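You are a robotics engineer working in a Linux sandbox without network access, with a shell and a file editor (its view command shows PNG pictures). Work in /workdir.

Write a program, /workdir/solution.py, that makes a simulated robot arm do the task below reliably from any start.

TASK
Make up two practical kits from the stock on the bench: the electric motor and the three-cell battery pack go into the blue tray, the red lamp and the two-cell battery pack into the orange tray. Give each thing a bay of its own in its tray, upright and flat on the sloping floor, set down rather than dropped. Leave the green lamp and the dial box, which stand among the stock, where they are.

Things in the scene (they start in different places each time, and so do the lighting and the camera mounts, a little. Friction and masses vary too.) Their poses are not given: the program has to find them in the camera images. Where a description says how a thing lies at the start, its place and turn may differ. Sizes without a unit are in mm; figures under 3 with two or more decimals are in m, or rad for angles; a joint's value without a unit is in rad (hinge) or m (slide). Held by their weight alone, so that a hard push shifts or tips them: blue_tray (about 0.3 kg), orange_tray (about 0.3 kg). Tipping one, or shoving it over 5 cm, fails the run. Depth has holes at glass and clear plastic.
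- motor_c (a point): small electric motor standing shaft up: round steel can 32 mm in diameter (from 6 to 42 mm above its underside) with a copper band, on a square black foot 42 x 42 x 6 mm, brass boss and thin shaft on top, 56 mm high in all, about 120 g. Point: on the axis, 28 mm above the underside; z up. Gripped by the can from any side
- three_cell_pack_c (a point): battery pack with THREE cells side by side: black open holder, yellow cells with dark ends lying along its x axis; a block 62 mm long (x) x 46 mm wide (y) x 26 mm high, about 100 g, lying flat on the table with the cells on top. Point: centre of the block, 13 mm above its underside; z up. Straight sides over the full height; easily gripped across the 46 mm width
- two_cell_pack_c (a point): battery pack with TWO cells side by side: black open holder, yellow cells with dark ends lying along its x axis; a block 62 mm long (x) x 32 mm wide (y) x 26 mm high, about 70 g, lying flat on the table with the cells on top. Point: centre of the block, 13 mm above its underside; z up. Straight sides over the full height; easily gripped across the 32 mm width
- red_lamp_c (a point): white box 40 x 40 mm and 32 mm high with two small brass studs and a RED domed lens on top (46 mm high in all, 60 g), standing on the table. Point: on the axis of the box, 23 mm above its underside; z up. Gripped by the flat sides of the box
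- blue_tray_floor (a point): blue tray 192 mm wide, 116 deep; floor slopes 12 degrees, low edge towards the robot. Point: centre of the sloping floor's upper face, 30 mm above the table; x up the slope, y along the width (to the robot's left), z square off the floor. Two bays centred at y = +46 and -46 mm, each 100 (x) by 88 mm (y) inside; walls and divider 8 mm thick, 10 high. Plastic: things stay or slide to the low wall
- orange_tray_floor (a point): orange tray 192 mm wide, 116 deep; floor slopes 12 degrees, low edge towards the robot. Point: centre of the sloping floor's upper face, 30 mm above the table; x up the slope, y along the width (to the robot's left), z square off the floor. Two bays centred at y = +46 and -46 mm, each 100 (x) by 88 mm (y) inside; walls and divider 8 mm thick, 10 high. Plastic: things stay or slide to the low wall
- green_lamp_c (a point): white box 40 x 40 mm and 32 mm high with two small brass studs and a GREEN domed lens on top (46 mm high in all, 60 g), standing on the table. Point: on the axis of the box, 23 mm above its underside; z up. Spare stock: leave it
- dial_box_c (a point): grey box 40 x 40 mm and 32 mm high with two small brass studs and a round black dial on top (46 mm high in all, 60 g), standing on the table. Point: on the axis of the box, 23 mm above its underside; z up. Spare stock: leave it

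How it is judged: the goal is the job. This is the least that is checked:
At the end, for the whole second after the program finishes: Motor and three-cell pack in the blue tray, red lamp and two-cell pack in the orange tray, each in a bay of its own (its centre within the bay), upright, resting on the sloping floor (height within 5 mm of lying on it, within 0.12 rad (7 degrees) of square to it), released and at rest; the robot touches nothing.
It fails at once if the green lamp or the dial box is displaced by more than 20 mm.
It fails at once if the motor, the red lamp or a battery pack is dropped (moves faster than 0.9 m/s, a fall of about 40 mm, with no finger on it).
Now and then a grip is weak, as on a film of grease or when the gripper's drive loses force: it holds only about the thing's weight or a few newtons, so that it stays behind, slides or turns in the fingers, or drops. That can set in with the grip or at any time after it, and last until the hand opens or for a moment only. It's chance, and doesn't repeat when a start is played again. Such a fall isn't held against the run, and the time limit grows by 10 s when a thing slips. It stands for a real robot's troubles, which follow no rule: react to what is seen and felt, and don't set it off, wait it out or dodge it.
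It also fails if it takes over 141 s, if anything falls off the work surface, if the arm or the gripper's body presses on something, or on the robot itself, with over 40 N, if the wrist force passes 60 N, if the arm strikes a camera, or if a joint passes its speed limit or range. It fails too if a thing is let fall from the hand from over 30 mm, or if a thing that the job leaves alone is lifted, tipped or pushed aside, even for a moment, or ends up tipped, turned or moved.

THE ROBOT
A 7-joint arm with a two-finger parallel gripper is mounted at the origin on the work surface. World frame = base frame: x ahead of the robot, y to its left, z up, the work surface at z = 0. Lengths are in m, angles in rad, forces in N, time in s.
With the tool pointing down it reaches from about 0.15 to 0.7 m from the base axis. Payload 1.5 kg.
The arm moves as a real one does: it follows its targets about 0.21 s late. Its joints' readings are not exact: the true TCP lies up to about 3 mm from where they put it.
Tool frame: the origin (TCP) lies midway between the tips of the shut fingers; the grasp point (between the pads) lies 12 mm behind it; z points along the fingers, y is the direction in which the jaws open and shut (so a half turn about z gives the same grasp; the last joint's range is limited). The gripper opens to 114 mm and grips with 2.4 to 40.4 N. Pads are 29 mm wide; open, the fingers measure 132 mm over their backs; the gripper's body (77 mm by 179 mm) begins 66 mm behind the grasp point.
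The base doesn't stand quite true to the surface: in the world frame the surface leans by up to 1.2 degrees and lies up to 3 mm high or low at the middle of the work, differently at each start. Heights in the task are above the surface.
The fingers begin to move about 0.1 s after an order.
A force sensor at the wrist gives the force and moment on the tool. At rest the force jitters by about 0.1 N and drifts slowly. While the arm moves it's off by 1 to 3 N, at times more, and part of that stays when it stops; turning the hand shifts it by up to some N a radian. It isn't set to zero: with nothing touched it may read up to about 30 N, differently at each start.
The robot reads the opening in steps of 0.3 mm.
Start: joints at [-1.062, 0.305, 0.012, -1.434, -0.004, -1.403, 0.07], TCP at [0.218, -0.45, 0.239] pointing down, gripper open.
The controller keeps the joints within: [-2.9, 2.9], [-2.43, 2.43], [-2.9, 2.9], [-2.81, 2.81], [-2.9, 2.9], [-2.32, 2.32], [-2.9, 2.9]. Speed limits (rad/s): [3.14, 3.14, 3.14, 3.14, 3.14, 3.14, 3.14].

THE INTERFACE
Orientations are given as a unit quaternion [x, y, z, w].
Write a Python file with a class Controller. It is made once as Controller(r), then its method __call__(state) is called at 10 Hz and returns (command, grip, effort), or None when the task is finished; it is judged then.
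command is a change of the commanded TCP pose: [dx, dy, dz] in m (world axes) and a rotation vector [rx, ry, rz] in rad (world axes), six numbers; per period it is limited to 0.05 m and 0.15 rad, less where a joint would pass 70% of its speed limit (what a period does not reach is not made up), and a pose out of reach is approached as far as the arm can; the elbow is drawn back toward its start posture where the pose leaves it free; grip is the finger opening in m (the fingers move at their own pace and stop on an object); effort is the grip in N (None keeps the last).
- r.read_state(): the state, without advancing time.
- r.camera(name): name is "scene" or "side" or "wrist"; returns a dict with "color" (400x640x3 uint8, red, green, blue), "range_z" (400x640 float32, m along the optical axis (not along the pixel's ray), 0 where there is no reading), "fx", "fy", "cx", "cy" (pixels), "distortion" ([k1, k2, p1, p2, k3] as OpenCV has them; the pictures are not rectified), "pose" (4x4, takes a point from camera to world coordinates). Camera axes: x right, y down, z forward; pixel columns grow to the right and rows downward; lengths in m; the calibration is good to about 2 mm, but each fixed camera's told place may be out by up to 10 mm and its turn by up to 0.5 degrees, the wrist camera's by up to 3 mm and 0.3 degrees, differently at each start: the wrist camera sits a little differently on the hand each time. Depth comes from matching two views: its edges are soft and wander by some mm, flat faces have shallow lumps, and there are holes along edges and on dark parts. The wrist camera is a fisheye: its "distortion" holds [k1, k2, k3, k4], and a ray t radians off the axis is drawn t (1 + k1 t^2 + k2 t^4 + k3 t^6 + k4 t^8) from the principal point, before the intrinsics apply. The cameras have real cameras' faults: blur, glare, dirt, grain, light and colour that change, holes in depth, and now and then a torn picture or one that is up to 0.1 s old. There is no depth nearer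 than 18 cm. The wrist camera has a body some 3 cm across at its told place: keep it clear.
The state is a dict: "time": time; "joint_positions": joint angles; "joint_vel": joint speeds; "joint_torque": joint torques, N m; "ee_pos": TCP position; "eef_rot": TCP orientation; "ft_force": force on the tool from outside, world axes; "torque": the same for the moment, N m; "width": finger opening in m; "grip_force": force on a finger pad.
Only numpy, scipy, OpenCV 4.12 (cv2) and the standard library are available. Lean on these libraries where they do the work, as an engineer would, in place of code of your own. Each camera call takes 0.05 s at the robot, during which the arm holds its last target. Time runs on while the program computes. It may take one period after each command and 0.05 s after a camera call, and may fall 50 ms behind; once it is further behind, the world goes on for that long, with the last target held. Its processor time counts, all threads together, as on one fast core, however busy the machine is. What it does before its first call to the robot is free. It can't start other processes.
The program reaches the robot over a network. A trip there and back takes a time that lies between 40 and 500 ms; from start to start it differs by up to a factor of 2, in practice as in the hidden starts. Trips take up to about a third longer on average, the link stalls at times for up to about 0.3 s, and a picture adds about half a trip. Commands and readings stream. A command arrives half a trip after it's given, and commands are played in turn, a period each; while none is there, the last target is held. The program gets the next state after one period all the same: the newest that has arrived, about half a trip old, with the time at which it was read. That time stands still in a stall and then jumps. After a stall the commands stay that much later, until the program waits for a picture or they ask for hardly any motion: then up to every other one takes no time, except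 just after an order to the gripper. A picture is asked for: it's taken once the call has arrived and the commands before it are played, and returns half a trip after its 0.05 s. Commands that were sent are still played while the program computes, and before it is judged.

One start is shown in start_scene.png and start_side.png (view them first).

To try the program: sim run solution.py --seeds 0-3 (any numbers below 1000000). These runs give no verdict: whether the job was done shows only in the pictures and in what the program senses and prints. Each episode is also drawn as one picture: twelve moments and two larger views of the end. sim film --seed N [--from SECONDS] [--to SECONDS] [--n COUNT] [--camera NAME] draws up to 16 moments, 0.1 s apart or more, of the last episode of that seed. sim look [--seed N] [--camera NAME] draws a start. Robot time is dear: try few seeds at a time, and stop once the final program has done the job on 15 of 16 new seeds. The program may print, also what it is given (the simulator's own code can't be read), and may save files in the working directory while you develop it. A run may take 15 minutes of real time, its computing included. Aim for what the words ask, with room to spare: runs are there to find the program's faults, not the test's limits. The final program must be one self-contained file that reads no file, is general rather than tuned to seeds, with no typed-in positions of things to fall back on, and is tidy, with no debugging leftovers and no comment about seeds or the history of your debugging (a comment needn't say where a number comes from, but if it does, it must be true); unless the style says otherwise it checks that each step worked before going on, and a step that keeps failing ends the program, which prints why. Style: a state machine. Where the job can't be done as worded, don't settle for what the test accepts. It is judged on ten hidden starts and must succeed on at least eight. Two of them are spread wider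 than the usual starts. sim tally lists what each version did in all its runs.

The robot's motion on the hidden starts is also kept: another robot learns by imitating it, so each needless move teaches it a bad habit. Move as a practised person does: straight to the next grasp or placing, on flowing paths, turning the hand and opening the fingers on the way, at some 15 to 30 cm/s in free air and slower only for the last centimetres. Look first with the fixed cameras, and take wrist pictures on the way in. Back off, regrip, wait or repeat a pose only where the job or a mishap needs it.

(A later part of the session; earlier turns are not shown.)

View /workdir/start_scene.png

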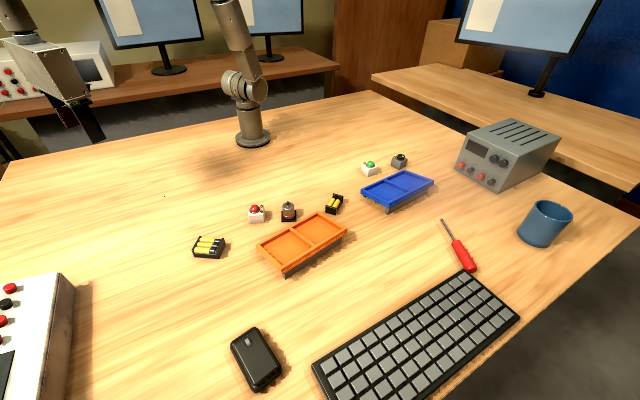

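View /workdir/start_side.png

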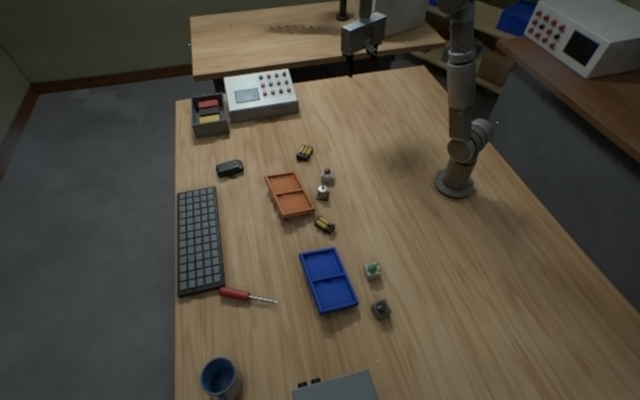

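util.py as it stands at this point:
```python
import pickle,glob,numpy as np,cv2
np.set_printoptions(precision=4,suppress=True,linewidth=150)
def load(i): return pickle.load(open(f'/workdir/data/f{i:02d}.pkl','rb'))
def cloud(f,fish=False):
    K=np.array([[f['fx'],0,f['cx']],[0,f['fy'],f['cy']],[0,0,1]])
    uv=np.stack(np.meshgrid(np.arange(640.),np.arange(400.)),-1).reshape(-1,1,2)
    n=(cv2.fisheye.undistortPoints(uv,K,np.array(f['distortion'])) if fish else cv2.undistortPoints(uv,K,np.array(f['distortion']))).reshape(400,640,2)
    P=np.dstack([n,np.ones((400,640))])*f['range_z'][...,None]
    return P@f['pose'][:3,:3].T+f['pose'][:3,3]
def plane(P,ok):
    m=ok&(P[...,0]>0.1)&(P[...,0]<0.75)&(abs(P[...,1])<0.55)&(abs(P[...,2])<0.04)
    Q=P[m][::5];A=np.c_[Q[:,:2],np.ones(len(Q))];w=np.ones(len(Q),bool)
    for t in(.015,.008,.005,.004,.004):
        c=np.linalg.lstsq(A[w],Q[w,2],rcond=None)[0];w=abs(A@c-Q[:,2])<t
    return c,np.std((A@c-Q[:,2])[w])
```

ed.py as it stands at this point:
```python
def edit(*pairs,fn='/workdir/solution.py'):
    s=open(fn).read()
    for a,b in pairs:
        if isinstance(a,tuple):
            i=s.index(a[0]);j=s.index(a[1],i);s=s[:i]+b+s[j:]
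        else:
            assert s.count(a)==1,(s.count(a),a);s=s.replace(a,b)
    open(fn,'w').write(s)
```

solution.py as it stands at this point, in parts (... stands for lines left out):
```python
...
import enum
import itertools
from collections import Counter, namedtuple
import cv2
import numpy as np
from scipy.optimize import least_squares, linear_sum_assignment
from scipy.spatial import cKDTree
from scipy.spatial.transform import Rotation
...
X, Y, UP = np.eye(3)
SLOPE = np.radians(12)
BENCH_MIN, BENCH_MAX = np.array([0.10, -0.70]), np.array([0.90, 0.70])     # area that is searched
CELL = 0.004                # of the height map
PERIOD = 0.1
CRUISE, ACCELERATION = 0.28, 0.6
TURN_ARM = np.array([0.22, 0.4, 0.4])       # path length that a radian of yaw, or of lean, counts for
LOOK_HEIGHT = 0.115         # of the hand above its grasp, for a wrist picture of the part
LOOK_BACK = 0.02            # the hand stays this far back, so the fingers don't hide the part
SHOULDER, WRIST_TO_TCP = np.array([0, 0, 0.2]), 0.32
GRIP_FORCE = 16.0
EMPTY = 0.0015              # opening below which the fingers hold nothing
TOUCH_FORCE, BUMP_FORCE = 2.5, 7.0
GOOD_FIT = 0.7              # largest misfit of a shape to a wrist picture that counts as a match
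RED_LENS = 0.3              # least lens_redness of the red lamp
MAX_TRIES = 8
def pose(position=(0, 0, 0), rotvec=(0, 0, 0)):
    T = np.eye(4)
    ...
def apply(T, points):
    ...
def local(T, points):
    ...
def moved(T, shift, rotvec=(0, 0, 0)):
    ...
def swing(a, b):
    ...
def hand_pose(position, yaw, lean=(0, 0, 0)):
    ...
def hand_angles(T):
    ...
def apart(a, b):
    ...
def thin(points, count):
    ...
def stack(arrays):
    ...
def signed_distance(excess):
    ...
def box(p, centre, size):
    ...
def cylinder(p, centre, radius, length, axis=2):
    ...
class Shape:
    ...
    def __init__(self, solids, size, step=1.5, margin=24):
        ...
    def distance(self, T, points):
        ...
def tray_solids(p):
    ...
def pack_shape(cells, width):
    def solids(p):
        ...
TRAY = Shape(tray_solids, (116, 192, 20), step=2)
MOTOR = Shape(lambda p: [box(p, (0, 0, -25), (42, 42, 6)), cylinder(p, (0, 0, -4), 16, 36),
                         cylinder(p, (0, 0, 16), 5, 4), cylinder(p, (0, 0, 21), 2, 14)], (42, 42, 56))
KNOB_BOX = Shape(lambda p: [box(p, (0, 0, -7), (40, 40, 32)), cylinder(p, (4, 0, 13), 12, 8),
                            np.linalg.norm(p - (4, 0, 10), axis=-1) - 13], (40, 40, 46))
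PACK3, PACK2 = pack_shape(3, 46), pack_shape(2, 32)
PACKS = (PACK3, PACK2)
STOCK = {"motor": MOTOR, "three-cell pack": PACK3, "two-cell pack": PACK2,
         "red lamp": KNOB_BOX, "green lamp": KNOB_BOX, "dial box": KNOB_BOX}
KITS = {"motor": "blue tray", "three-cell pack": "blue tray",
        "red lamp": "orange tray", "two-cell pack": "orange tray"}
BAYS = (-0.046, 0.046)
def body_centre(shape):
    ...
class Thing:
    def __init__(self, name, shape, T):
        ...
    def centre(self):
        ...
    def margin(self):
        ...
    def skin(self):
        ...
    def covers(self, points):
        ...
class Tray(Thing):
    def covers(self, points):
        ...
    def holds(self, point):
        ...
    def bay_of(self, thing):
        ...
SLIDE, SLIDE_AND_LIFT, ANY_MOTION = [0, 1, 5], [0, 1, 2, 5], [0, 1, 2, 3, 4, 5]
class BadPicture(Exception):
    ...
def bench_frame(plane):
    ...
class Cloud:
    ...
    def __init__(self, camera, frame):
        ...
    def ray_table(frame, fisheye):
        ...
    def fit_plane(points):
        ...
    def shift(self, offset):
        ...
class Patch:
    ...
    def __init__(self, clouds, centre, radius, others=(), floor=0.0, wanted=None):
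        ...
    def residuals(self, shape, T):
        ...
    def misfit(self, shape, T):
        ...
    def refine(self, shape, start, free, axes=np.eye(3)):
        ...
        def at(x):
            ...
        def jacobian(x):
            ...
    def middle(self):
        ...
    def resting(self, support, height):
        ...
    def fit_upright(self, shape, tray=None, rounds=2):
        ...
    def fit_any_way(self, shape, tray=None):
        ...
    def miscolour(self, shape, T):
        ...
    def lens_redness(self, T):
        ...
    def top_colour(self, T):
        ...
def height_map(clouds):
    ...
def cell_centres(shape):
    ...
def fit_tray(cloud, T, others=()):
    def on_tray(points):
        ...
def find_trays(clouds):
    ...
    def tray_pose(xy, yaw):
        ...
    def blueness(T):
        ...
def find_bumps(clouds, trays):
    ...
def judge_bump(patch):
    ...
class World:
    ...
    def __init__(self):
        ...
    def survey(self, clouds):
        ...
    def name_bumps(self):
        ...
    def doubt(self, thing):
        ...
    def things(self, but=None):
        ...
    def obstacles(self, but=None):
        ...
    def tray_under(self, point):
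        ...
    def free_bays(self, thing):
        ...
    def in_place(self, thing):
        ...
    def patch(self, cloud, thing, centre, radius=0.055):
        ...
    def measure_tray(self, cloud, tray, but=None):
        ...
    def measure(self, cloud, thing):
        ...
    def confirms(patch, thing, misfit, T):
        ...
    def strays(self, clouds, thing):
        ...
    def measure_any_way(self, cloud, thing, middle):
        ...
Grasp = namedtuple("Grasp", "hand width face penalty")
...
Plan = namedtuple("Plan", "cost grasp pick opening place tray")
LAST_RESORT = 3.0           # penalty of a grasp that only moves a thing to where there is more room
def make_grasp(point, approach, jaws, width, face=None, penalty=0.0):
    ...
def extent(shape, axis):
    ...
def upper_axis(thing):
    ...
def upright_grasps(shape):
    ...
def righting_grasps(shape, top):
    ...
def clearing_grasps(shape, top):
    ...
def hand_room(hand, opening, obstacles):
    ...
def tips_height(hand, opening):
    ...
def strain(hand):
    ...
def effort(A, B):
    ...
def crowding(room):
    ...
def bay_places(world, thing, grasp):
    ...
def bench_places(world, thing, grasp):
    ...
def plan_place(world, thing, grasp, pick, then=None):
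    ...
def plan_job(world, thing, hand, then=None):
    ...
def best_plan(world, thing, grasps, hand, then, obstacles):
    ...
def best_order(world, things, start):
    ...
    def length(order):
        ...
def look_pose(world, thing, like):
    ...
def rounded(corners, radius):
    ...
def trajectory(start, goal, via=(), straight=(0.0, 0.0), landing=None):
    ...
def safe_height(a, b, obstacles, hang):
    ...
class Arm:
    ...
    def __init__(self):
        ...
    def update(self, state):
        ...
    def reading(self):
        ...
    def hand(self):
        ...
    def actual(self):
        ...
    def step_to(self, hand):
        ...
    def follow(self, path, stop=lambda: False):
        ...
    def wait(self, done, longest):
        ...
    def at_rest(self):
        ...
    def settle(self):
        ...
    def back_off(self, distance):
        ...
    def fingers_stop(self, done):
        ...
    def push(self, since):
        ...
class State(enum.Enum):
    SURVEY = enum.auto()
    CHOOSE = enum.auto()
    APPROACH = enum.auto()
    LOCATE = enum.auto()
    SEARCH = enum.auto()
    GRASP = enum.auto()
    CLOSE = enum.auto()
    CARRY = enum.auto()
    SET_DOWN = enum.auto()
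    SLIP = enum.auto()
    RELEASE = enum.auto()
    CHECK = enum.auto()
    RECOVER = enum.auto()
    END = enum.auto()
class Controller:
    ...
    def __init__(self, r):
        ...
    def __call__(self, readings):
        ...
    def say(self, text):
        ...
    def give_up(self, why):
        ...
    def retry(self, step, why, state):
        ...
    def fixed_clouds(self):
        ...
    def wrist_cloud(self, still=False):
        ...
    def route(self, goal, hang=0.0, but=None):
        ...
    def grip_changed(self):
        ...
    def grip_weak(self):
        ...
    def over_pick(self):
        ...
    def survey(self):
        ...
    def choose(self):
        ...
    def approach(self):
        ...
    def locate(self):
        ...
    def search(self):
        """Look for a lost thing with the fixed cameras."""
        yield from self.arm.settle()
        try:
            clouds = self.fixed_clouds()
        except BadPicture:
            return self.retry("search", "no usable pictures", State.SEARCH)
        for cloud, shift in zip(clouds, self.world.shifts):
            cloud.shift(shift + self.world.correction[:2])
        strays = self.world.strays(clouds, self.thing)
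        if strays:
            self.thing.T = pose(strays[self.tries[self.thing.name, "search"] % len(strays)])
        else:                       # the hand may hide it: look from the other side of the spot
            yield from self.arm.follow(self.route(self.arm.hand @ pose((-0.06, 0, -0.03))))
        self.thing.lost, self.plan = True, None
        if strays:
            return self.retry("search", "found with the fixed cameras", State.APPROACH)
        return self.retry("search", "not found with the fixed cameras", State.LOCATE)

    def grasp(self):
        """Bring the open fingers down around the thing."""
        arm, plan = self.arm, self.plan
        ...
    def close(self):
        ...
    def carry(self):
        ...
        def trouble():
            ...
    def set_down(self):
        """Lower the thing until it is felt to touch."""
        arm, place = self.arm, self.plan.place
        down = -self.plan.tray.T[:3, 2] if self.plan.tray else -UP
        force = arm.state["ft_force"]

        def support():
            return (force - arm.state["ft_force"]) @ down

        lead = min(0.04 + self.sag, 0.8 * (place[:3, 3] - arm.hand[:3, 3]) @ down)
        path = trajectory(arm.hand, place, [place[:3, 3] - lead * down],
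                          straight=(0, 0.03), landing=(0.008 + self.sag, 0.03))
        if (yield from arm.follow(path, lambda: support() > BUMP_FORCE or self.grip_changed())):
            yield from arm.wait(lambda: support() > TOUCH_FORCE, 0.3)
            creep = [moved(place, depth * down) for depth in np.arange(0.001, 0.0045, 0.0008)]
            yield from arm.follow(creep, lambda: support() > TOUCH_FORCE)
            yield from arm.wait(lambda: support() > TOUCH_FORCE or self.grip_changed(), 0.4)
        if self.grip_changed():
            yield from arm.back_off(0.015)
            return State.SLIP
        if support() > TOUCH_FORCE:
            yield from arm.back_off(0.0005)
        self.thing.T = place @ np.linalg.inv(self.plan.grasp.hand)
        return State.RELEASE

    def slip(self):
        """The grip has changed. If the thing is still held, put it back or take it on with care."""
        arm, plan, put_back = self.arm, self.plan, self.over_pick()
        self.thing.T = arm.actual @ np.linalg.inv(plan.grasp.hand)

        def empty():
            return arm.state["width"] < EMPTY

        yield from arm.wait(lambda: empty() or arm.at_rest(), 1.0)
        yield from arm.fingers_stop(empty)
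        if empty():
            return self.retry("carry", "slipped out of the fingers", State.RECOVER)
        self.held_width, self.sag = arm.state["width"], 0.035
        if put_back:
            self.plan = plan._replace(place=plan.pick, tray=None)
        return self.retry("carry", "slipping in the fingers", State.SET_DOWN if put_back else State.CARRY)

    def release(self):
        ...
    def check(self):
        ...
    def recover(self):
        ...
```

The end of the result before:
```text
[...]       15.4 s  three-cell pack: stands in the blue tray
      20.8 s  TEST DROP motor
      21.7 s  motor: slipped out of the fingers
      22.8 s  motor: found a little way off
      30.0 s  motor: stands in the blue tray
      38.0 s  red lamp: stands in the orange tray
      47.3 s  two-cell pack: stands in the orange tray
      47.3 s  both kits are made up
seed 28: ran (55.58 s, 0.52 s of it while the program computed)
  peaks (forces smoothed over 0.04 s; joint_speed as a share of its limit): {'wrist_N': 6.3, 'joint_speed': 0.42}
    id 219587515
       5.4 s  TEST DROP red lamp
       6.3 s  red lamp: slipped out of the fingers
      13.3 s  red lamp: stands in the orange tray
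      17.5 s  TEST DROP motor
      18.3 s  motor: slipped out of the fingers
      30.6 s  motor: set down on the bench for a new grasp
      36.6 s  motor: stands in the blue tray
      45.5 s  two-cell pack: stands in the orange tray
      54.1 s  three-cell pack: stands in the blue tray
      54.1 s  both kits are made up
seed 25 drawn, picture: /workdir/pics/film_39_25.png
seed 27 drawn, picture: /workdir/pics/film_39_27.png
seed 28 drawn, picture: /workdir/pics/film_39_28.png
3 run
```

```bash
cd /workdir; cat > rel.py <<'E'
from util import *
import sys
H=[];N=[];G=[]
for fn in sorted(glob.glob('runs/*')):
    if fn[5:14]<sys.argv[1]: continue
    log,fr,said=pickle.load(open(fn,'rb'));S=[l[1] for l in log]
    for i in range(1,len(S)):
        if S[i]=='SET_DOWN' and S[i-1]!='SET_DOWN':
            j=i
            while j<len(S) and S[j]=='SET_DOWN':j+=1
            if j>=len(S) or S[j]!='RELEASE':continue
            low=min(log[k][2][2,3] for k in range(i,j));f0=log[i][0]['ft_force'][2]
            H.append((log[j+1][3][2,3]-low)*1e3);N.append(max([log[k][0]['ft_force'][2]-f0 for k in range(i,j) if log[k][3][2,3]-low>.006] or [0]))
            if H[-1]>4: print(fn,log[j][0]['time'],H[-1],N[-1])
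        if S[i]=='GRASP' and S[i-1]!='GRASP':
            j=i
            while S[j]=='GRASP':j+=1
            G.append(max(log[k][0]['ft_force'][2]-log[i][0]['ft_force'][2] for k in range(i,j)))
print(len(H),'release height above lowest command',np.percentile(H,[0,10,50,90,100]),'free-air support',np.percentile(N,[50,90,99,100]),'grasp',np.percentile(G,[50,90,100]))
E
python3 rel.py 0; grep -n '^def \|^class \|^    def ' solution.py | awk -F: '{print $2}' | sort | uniq -d; sed -n '/^def best_plan/,/^class Controller/p' solution.py
```

```text
runs/218465874.pkl 42.4 7.203170245947723 8.29722762170377
runs/219587678.pkl 22.8 4.69368139436151 1.987804546175398
89 release height above lowest command [-6.3121  0.3186  1.8036  2.8645  7.2032] free-air support [0.9364 1.6395 6.9975 8.2972] grasp [0.9399 1.7155 2.3815]
    def __init__(self)
    def covers(self, points)
def best_plan(world, thing, grasps, hand, then, obstacles):
    picks = [(grasp, thing.T @ grasp.hand) for grasp in grasps]
    picks = [(grasp.penalty + strain(pick) + effort(hand, pick), grasp, pick) for grasp, pick in picks]
    best, least_carry = None, 0.0
    for cost, grasp, pick in sorted(picks, key=lambda option: option[0]):
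        if cost + least_carry >= (best.cost if best else np.inf):
            break
        tightness, opening = min(
            (crowding(hand_room(pick, grasp.width + 2 * gap, obstacles)) + penalty, grasp.width + 2 * gap)
            for gap, penalty in ((0.012, 0), (0.008, 0.1), (0.005, 0.4), (0.003, 1.0)))
        if tightness == np.inf or tips_height(pick, opening) < 0.002:
            continue
        found = plan_place(world, thing, grasp, pick, then)
        if found and (best is None or cost + tightness + found[0] < best.cost):
            best = Plan(cost + tightness + found[0], grasp, pick, opening, *found[1:])
            least_carry = found[0] - 0.05
    return best


def best_order(world, things, start):
    """The things in the order that makes the empty moves shortest."""
    def length(order):
        starts = [start] + [world.trays[KITS[thing.name]].centre for thing in order]
        return sum(apart(a, thing.centre) for a, thing in zip(starts, order))
    return min(itertools.permutations(things), key=length)


def look_pose(world, thing, like):
    """Hand pose for a wrist picture of the thing, turned as the hand pose `like` is."""
    tray = world.tray_under(thing.centre)
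    hand = hand_pose((*thing.centre[:2], 0.033 if tray else 0.008), hand_angles(like)[0])
    wider = 0.03 if thing.lost else 0.0
    return hand @ pose((-LOOK_BACK - wider, 0, -LOOK_HEIGHT - wider))


# ---------------------------------------------------------------- motion

def rounded(corners, radius):
    """Points along a polyline whose corners are cut by Bezier arcs."""
    corners = [c for c, before in zip(corners, [np.inf] + corners) if np.linalg.norm(c - before) > 1e-4]
    points, t = [corners[0]], np.linspace(0, 1, 12)[:, None]
    for k in range(1, len(corners) - 1):
        ends = []
        for j in (k - 1, k + 1):
            leg = corners[j] - corners[k]
            share = 0.75 if j in (0, len(corners) - 1) else 0.5
            ends.append(corners[k] + leg * min(share, radius / np.linalg.norm(leg)))
        points.extend((1 - t) ** 2 * ends[0] + 2 * t * (1 - t) * corners[k] + t ** 2 * ends[1])
    return np.array(points + [corners[-1]])


def trajectory(start, goal, via=(), straight=(0.0, 0.0), landing=None):
    """Hand poses, a period apart, on a rounded path from start to goal.

    The hand does not turn in the first and last `straight` metres. With `landing` = (length, speed)
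    the last stretch is taken at no more than that speed.
    """
    points = rounded([start[:3, 3], *via, goal[:3, 3]], 0.1)
    along = np.r_[0, np.cumsum(np.linalg.norm(np.diff(points, axis=0), axis=1))]
    u, length = np.linspace(0, 1, 200), along[-1]
    position = np.stack([np.interp(u * length, along, axis) for axis in points.T], 1)
    first, last = (min(s / max(length, 1e-6), 0.4) for s in straight)
    share = np.clip((u - first) / (1 - first - last), 0, 1)
    share = share * share * (3 - 2 * share)
    angles = hand_angles(start) + np.outer(share, hand_angles(goal) - hand_angles(start))
    steps = np.diff(np.c_[position, TURN_ARM * angles], axis=0)
    ds = np.linalg.norm(steps, axis=1) + 1e-9
    limit = np.full(len(u), CRUISE)
    if landing:
        limit[(1 - u) * length < landing[0]] = landing[1]
    limit[[0, -1]] = 0
    s = np.r_[0, np.cumsum(ds)]
    speed = np.sqrt(np.min(limit ** 2 + 2 * ACCELERATION * np.abs(s[:, None] - s), axis=1))
    time = np.r_[0, np.cumsum(2 * ds / (speed[:-1] + speed[1:]))]
    ticks = np.linspace(0, time[-1], int(np.ceil(time[-1] / PERIOD)) + 1)[1:]
    rows = np.stack([np.interp(ticks, time, column) for column in np.c_[position, angles].T], 1)
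    return [hand_pose(row[:3], row[3], (row[4], row[5], 0)) for row in rows]


def safe_height(a, b, obstacles, hang):
    """Least TCP height on the way from a to b, with something hanging `hang` below the TCP."""
    way = (b - a)[:2]
    t = np.clip((obstacles - a)[:, :2] @ way / (way @ way + 1e-9), 0, 1)
    distance = apart(obstacles, a[:2] + t[:, None] * way)
    under_fingers = np.max(obstacles[distance < 0.065, 2], initial=0) + hang + 0.03
    under_body = np.max(obstacles[distance < 0.12, 2], initial=0) - 0.078 + 0.025
    return max(under_fingers, under_body)


class Arm:
    """Keeps track of the commanded pose. Its motions are generators of one command per period."""

    def __init__(self):
        self.state = None           # newest readings
        self.target = None          # commanded TCP pose in the robot's frame
        self.bench = np.eye(4)      # takes bench to robot coordinates
        self.opening = 0.114
        self.moved_at = 0.0
        self.strayed = False        # a joint ran so fast that commands may have been cut short

    def update(self, state):
        self.state = state
        if self.target is None:
            self.target = self.reading()
        self.strayed |= np.abs(state["joint_vel"]).max() > 1.9

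    def reading(self):
        return pose(self.state["ee_pos"], Rotation.from_quat(self.state["eef_rot"]).as_rotvec())

    @property
    def hand(self):
        return np.linalg.inv(self.bench) @ self.target

    @property
    def actual(self):
        return np.linalg.inv(self.bench) @ self.reading()

    def step_to(self, hand):
        target = self.bench @ hand
        turn = Rotation.from_matrix(target[:3, :3] @ self.target[:3, :3].T).as_rotvec()
        command = np.r_[target[:3, 3] - self.target[:3, 3], turn]
        command /= max(1, np.linalg.norm(command[:3]) / 0.045, np.linalg.norm(turn) / 0.145)
        self.target, self.moved_at = moved(self.target, command[:3], command[3:]), self.state["time"]
        return command

    def follow(self, path, stop=lambda: False):
        """True if the path was followed to its end, False if `stop` cut it short."""
        for hand in path:
            if stop():
                return False
            yield self.step_to(hand)
        return True

    def wait(self, done, longest):
        until = self.state["time"] + longest
        while not done() and self.state["time"] < until:
            yield np.zeros(6)
        return done()

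    def at_rest(self):
        arrived = np.linalg.norm(self.state["ee_pos"] - self.target[:3, 3]) < 0.008
        still = np.abs(self.state["joint_vel"][[1, 3, 5]]).max() < 0.025
        return still and self.state["time"] - self.moved_at > (0.45 if arrived else 1.0)

    def settle(self):
        """Come to rest, and take up any difference between the commanded and the measured pose."""
        if (yield from self.wait(self.at_rest, 2.0)):
            self.target, self.strayed = self.reading(), False

    def back_off(self, distance):
        """Take back at once what was commanded beyond the measured pose, and `distance` more."""
        ahead = local(self.actual, self.hand[:3, 3])[2]
        if ahead + distance > 0:
            yield self.step_to(self.hand @ pose(-(ahead + distance) * UP))

    def fingers_stop(self, done):
        """Wait until `done`, or until the fingers have stood still for a while."""
        for _ in range(8):
            width = self.state["width"]
            if (yield from self.wait(done, 0.19)) or abs(self.state["width"] - width) < 0.001:
                return

    def push(self, since):
        """Force against the fingertips that has built up from the reading `since`."""
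        return (since - self.state["ft_force"]) @ self.target[:3, 2]


# ---------------------------------------------------------------- the state machine

class State(enum.Enum):
    SURVEY = enum.auto()
    CHOOSE = enum.auto()
    APPROACH = enum.auto()
    LOCATE = enum.auto()
    SEARCH = enum.auto()
    GRASP = enum.auto()
    CLOSE = enum.auto()
    CARRY = enum.auto()
    SET_DOWN = enum.auto()
    SLIP = enum.auto()
    RELEASE = enum.auto()
    CHECK = enum.auto()
    RECOVER = enum.auto()
    END = enum.auto()


class Controller:
```

```bash
cd /workdir; python3 - <<'E'
from ed import edit
edit(
(("        lead = min(0.04 + self.sag, 0.8","    def slip(self):"),'''        def height():
            return (place[:3, 3] - arm.actual[:3, 3]) @ down

        def stop():         # higher up, a light touch cannot be told from the sensor's error in motion
            return self.grip_changed() or support() > (TOUCH_FORCE if height() < 0.005 else BUMP_FORCE)

        lead = min(0.04 + self.sag, 0.8 * (place[:3, 3] - arm.hand[:3, 3]) @ down)
        path = trajectory(arm.hand, place, [place[:3, 3] - lead * down],
                          straight=(0, 0.03), landing=(0.008 + self.sag, 0.03))
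        creep = [place] * 3 + [moved(place, depth * down) for depth in np.arange(0.001, 0.0045, 0.0008)]
        if (yield from arm.follow(path + creep, stop)):
            yield from arm.wait(stop, 0.4)
        if self.grip_changed():
            yield from arm.back_off(0.015)
            return State.SLIP
        early = height() > 0.005
        yield from arm.back_off(0.0005)
        if early:           # it has slid or turned in the fingers, if the force is still there at rest
            yield from arm.wait(arm.at_rest, 1.0)
            if support() < TOUCH_FORCE:
                self.sag = height()
                return self.retry("set down", "not yet resting on anything", State.SET_DOWN)
        self.thing.T = place @ np.linalg.inv(self.plan.grasp.hand)
        return State.RELEASE

'''),
('''        if strays:
            self.thing.T = pose(strays[self.tries[self.thing.name, "search"] % len(strays)])
        else:                       # the hand may hide it: look from the other side of the spot
            yield from self.arm.follow(self.route(self.arm.hand @ pose((-0.06, 0, -0.03))))
        self.thing.lost, self.plan = True, None
        if strays:
            return self.retry("search", "found with the fixed cameras", State.APPROACH)
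''','''        self.thing.lost, self.plan = True, None
        if strays:
            self.thing.T = pose(strays[self.tries[self.thing.name, "search"] % len(strays)])
            return self.retry("search", "found with the fixed cameras", State.APPROACH)
        aside = self.arm.hand @ pose((-0.06, 0, -0.03))         # the hand may be hiding it
        yield from self.arm.follow(self.route(aside))
'''),
)
E
sim run solution.py --seeds 100-107 | grep -v -e printed -e 'stands in'
```

```text
seed 100: ran (33.96 s, 0.16 s of it while the program computed)
  peaks (forces smoothed over 0.04 s; joint_speed as a share of its limit): {'wrist_N': 7.56, 'joint_speed': 0.3}
      32.5 s  both kits are made up
seed 101: ran (40.55 s, 0.21 s of it while the program computed)
  peaks (forces smoothed over 0.04 s; joint_speed as a share of its limit): {'wrist_N': 16.42, 'joint_speed': 0.31}
      21.1 s  three-cell pack: slipping in the fingers
      24.1 s  three-cell pack: set down on the bench for a new grasp
      39.0 s  both kits are made up
seed 102: ran (36.96 s, 0.19 s of it while the program computed)
  peaks (forces smoothed over 0.04 s; joint_speed as a share of its limit): {'wrist_N': 11.36, 'joint_speed': 0.33}
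      35.4 s  both kits are made up
seed 103: ran (35.02 s, 0.14 s of it while the program computed)
  peaks (forces smoothed over 0.04 s; joint_speed as a share of its limit): {'wrist_N': 10.91, 'joint_speed': 0.33}
      33.5 s  both kits are made up
seed 104: ran (43.07 s, 0.18 s of it while the program computed)
  peaks (forces smoothed over 0.04 s; joint_speed as a share of its limit): {'wrist_N': 11.79, 'joint_speed': 0.37}
      32.1 s  motor: slipping in the fingers
      34.3 s  motor: set down on the bench for a new grasp
      41.5 s  both kits are made up
seed 105: ran (36.33 s, 0.14 s of it while the program computed)
  peaks (forces smoothed over 0.04 s; joint_speed as a share of its limit): {'wrist_N': 9.81, 'joint_speed': 0.34}
      34.7 s  both kits are made up
seed 106: ran (36.03 s, 0.13 s of it while the program computed)
  peaks (forces smoothed over 0.04 s; joint_speed as a share of its limit): {'wrist_N': 9.37, 'joint_speed': 0.32}
      34.4 s  both kits are made up
seed 107: ran (38.33 s, 0.17 s of it while the program computed)
  peaks (forces smoothed over 0.04 s; joint_speed as a share of its limit): {'wrist_N': 7.45, 'joint_speed': 0.28}
      12.8 s  motor: slipping in the fingers
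      14.9 s  motor: set down on the bench for a new grasp
      36.8 s  both kits are made up
seed 100 drawn, picture: /workdir/pics/film_47_100.png
seed 101 drawn, picture: /workdir/pics/film_47_101.png
seed 102 drawn, picture: /workdir/pics/film_47_102.png
seed 103 drawn, picture: /workdir/pics/film_47_103.png
seed 104 drawn, picture: /workdir/pics/film_47_104.png
seed 105 drawn, picture: /workdir/pics/film_47_105.png
seed 106 drawn, picture: /workdir/pics/film_47_106.png
seed 107 drawn, picture: /workdir/pics/film_47_107.png
8 run
```

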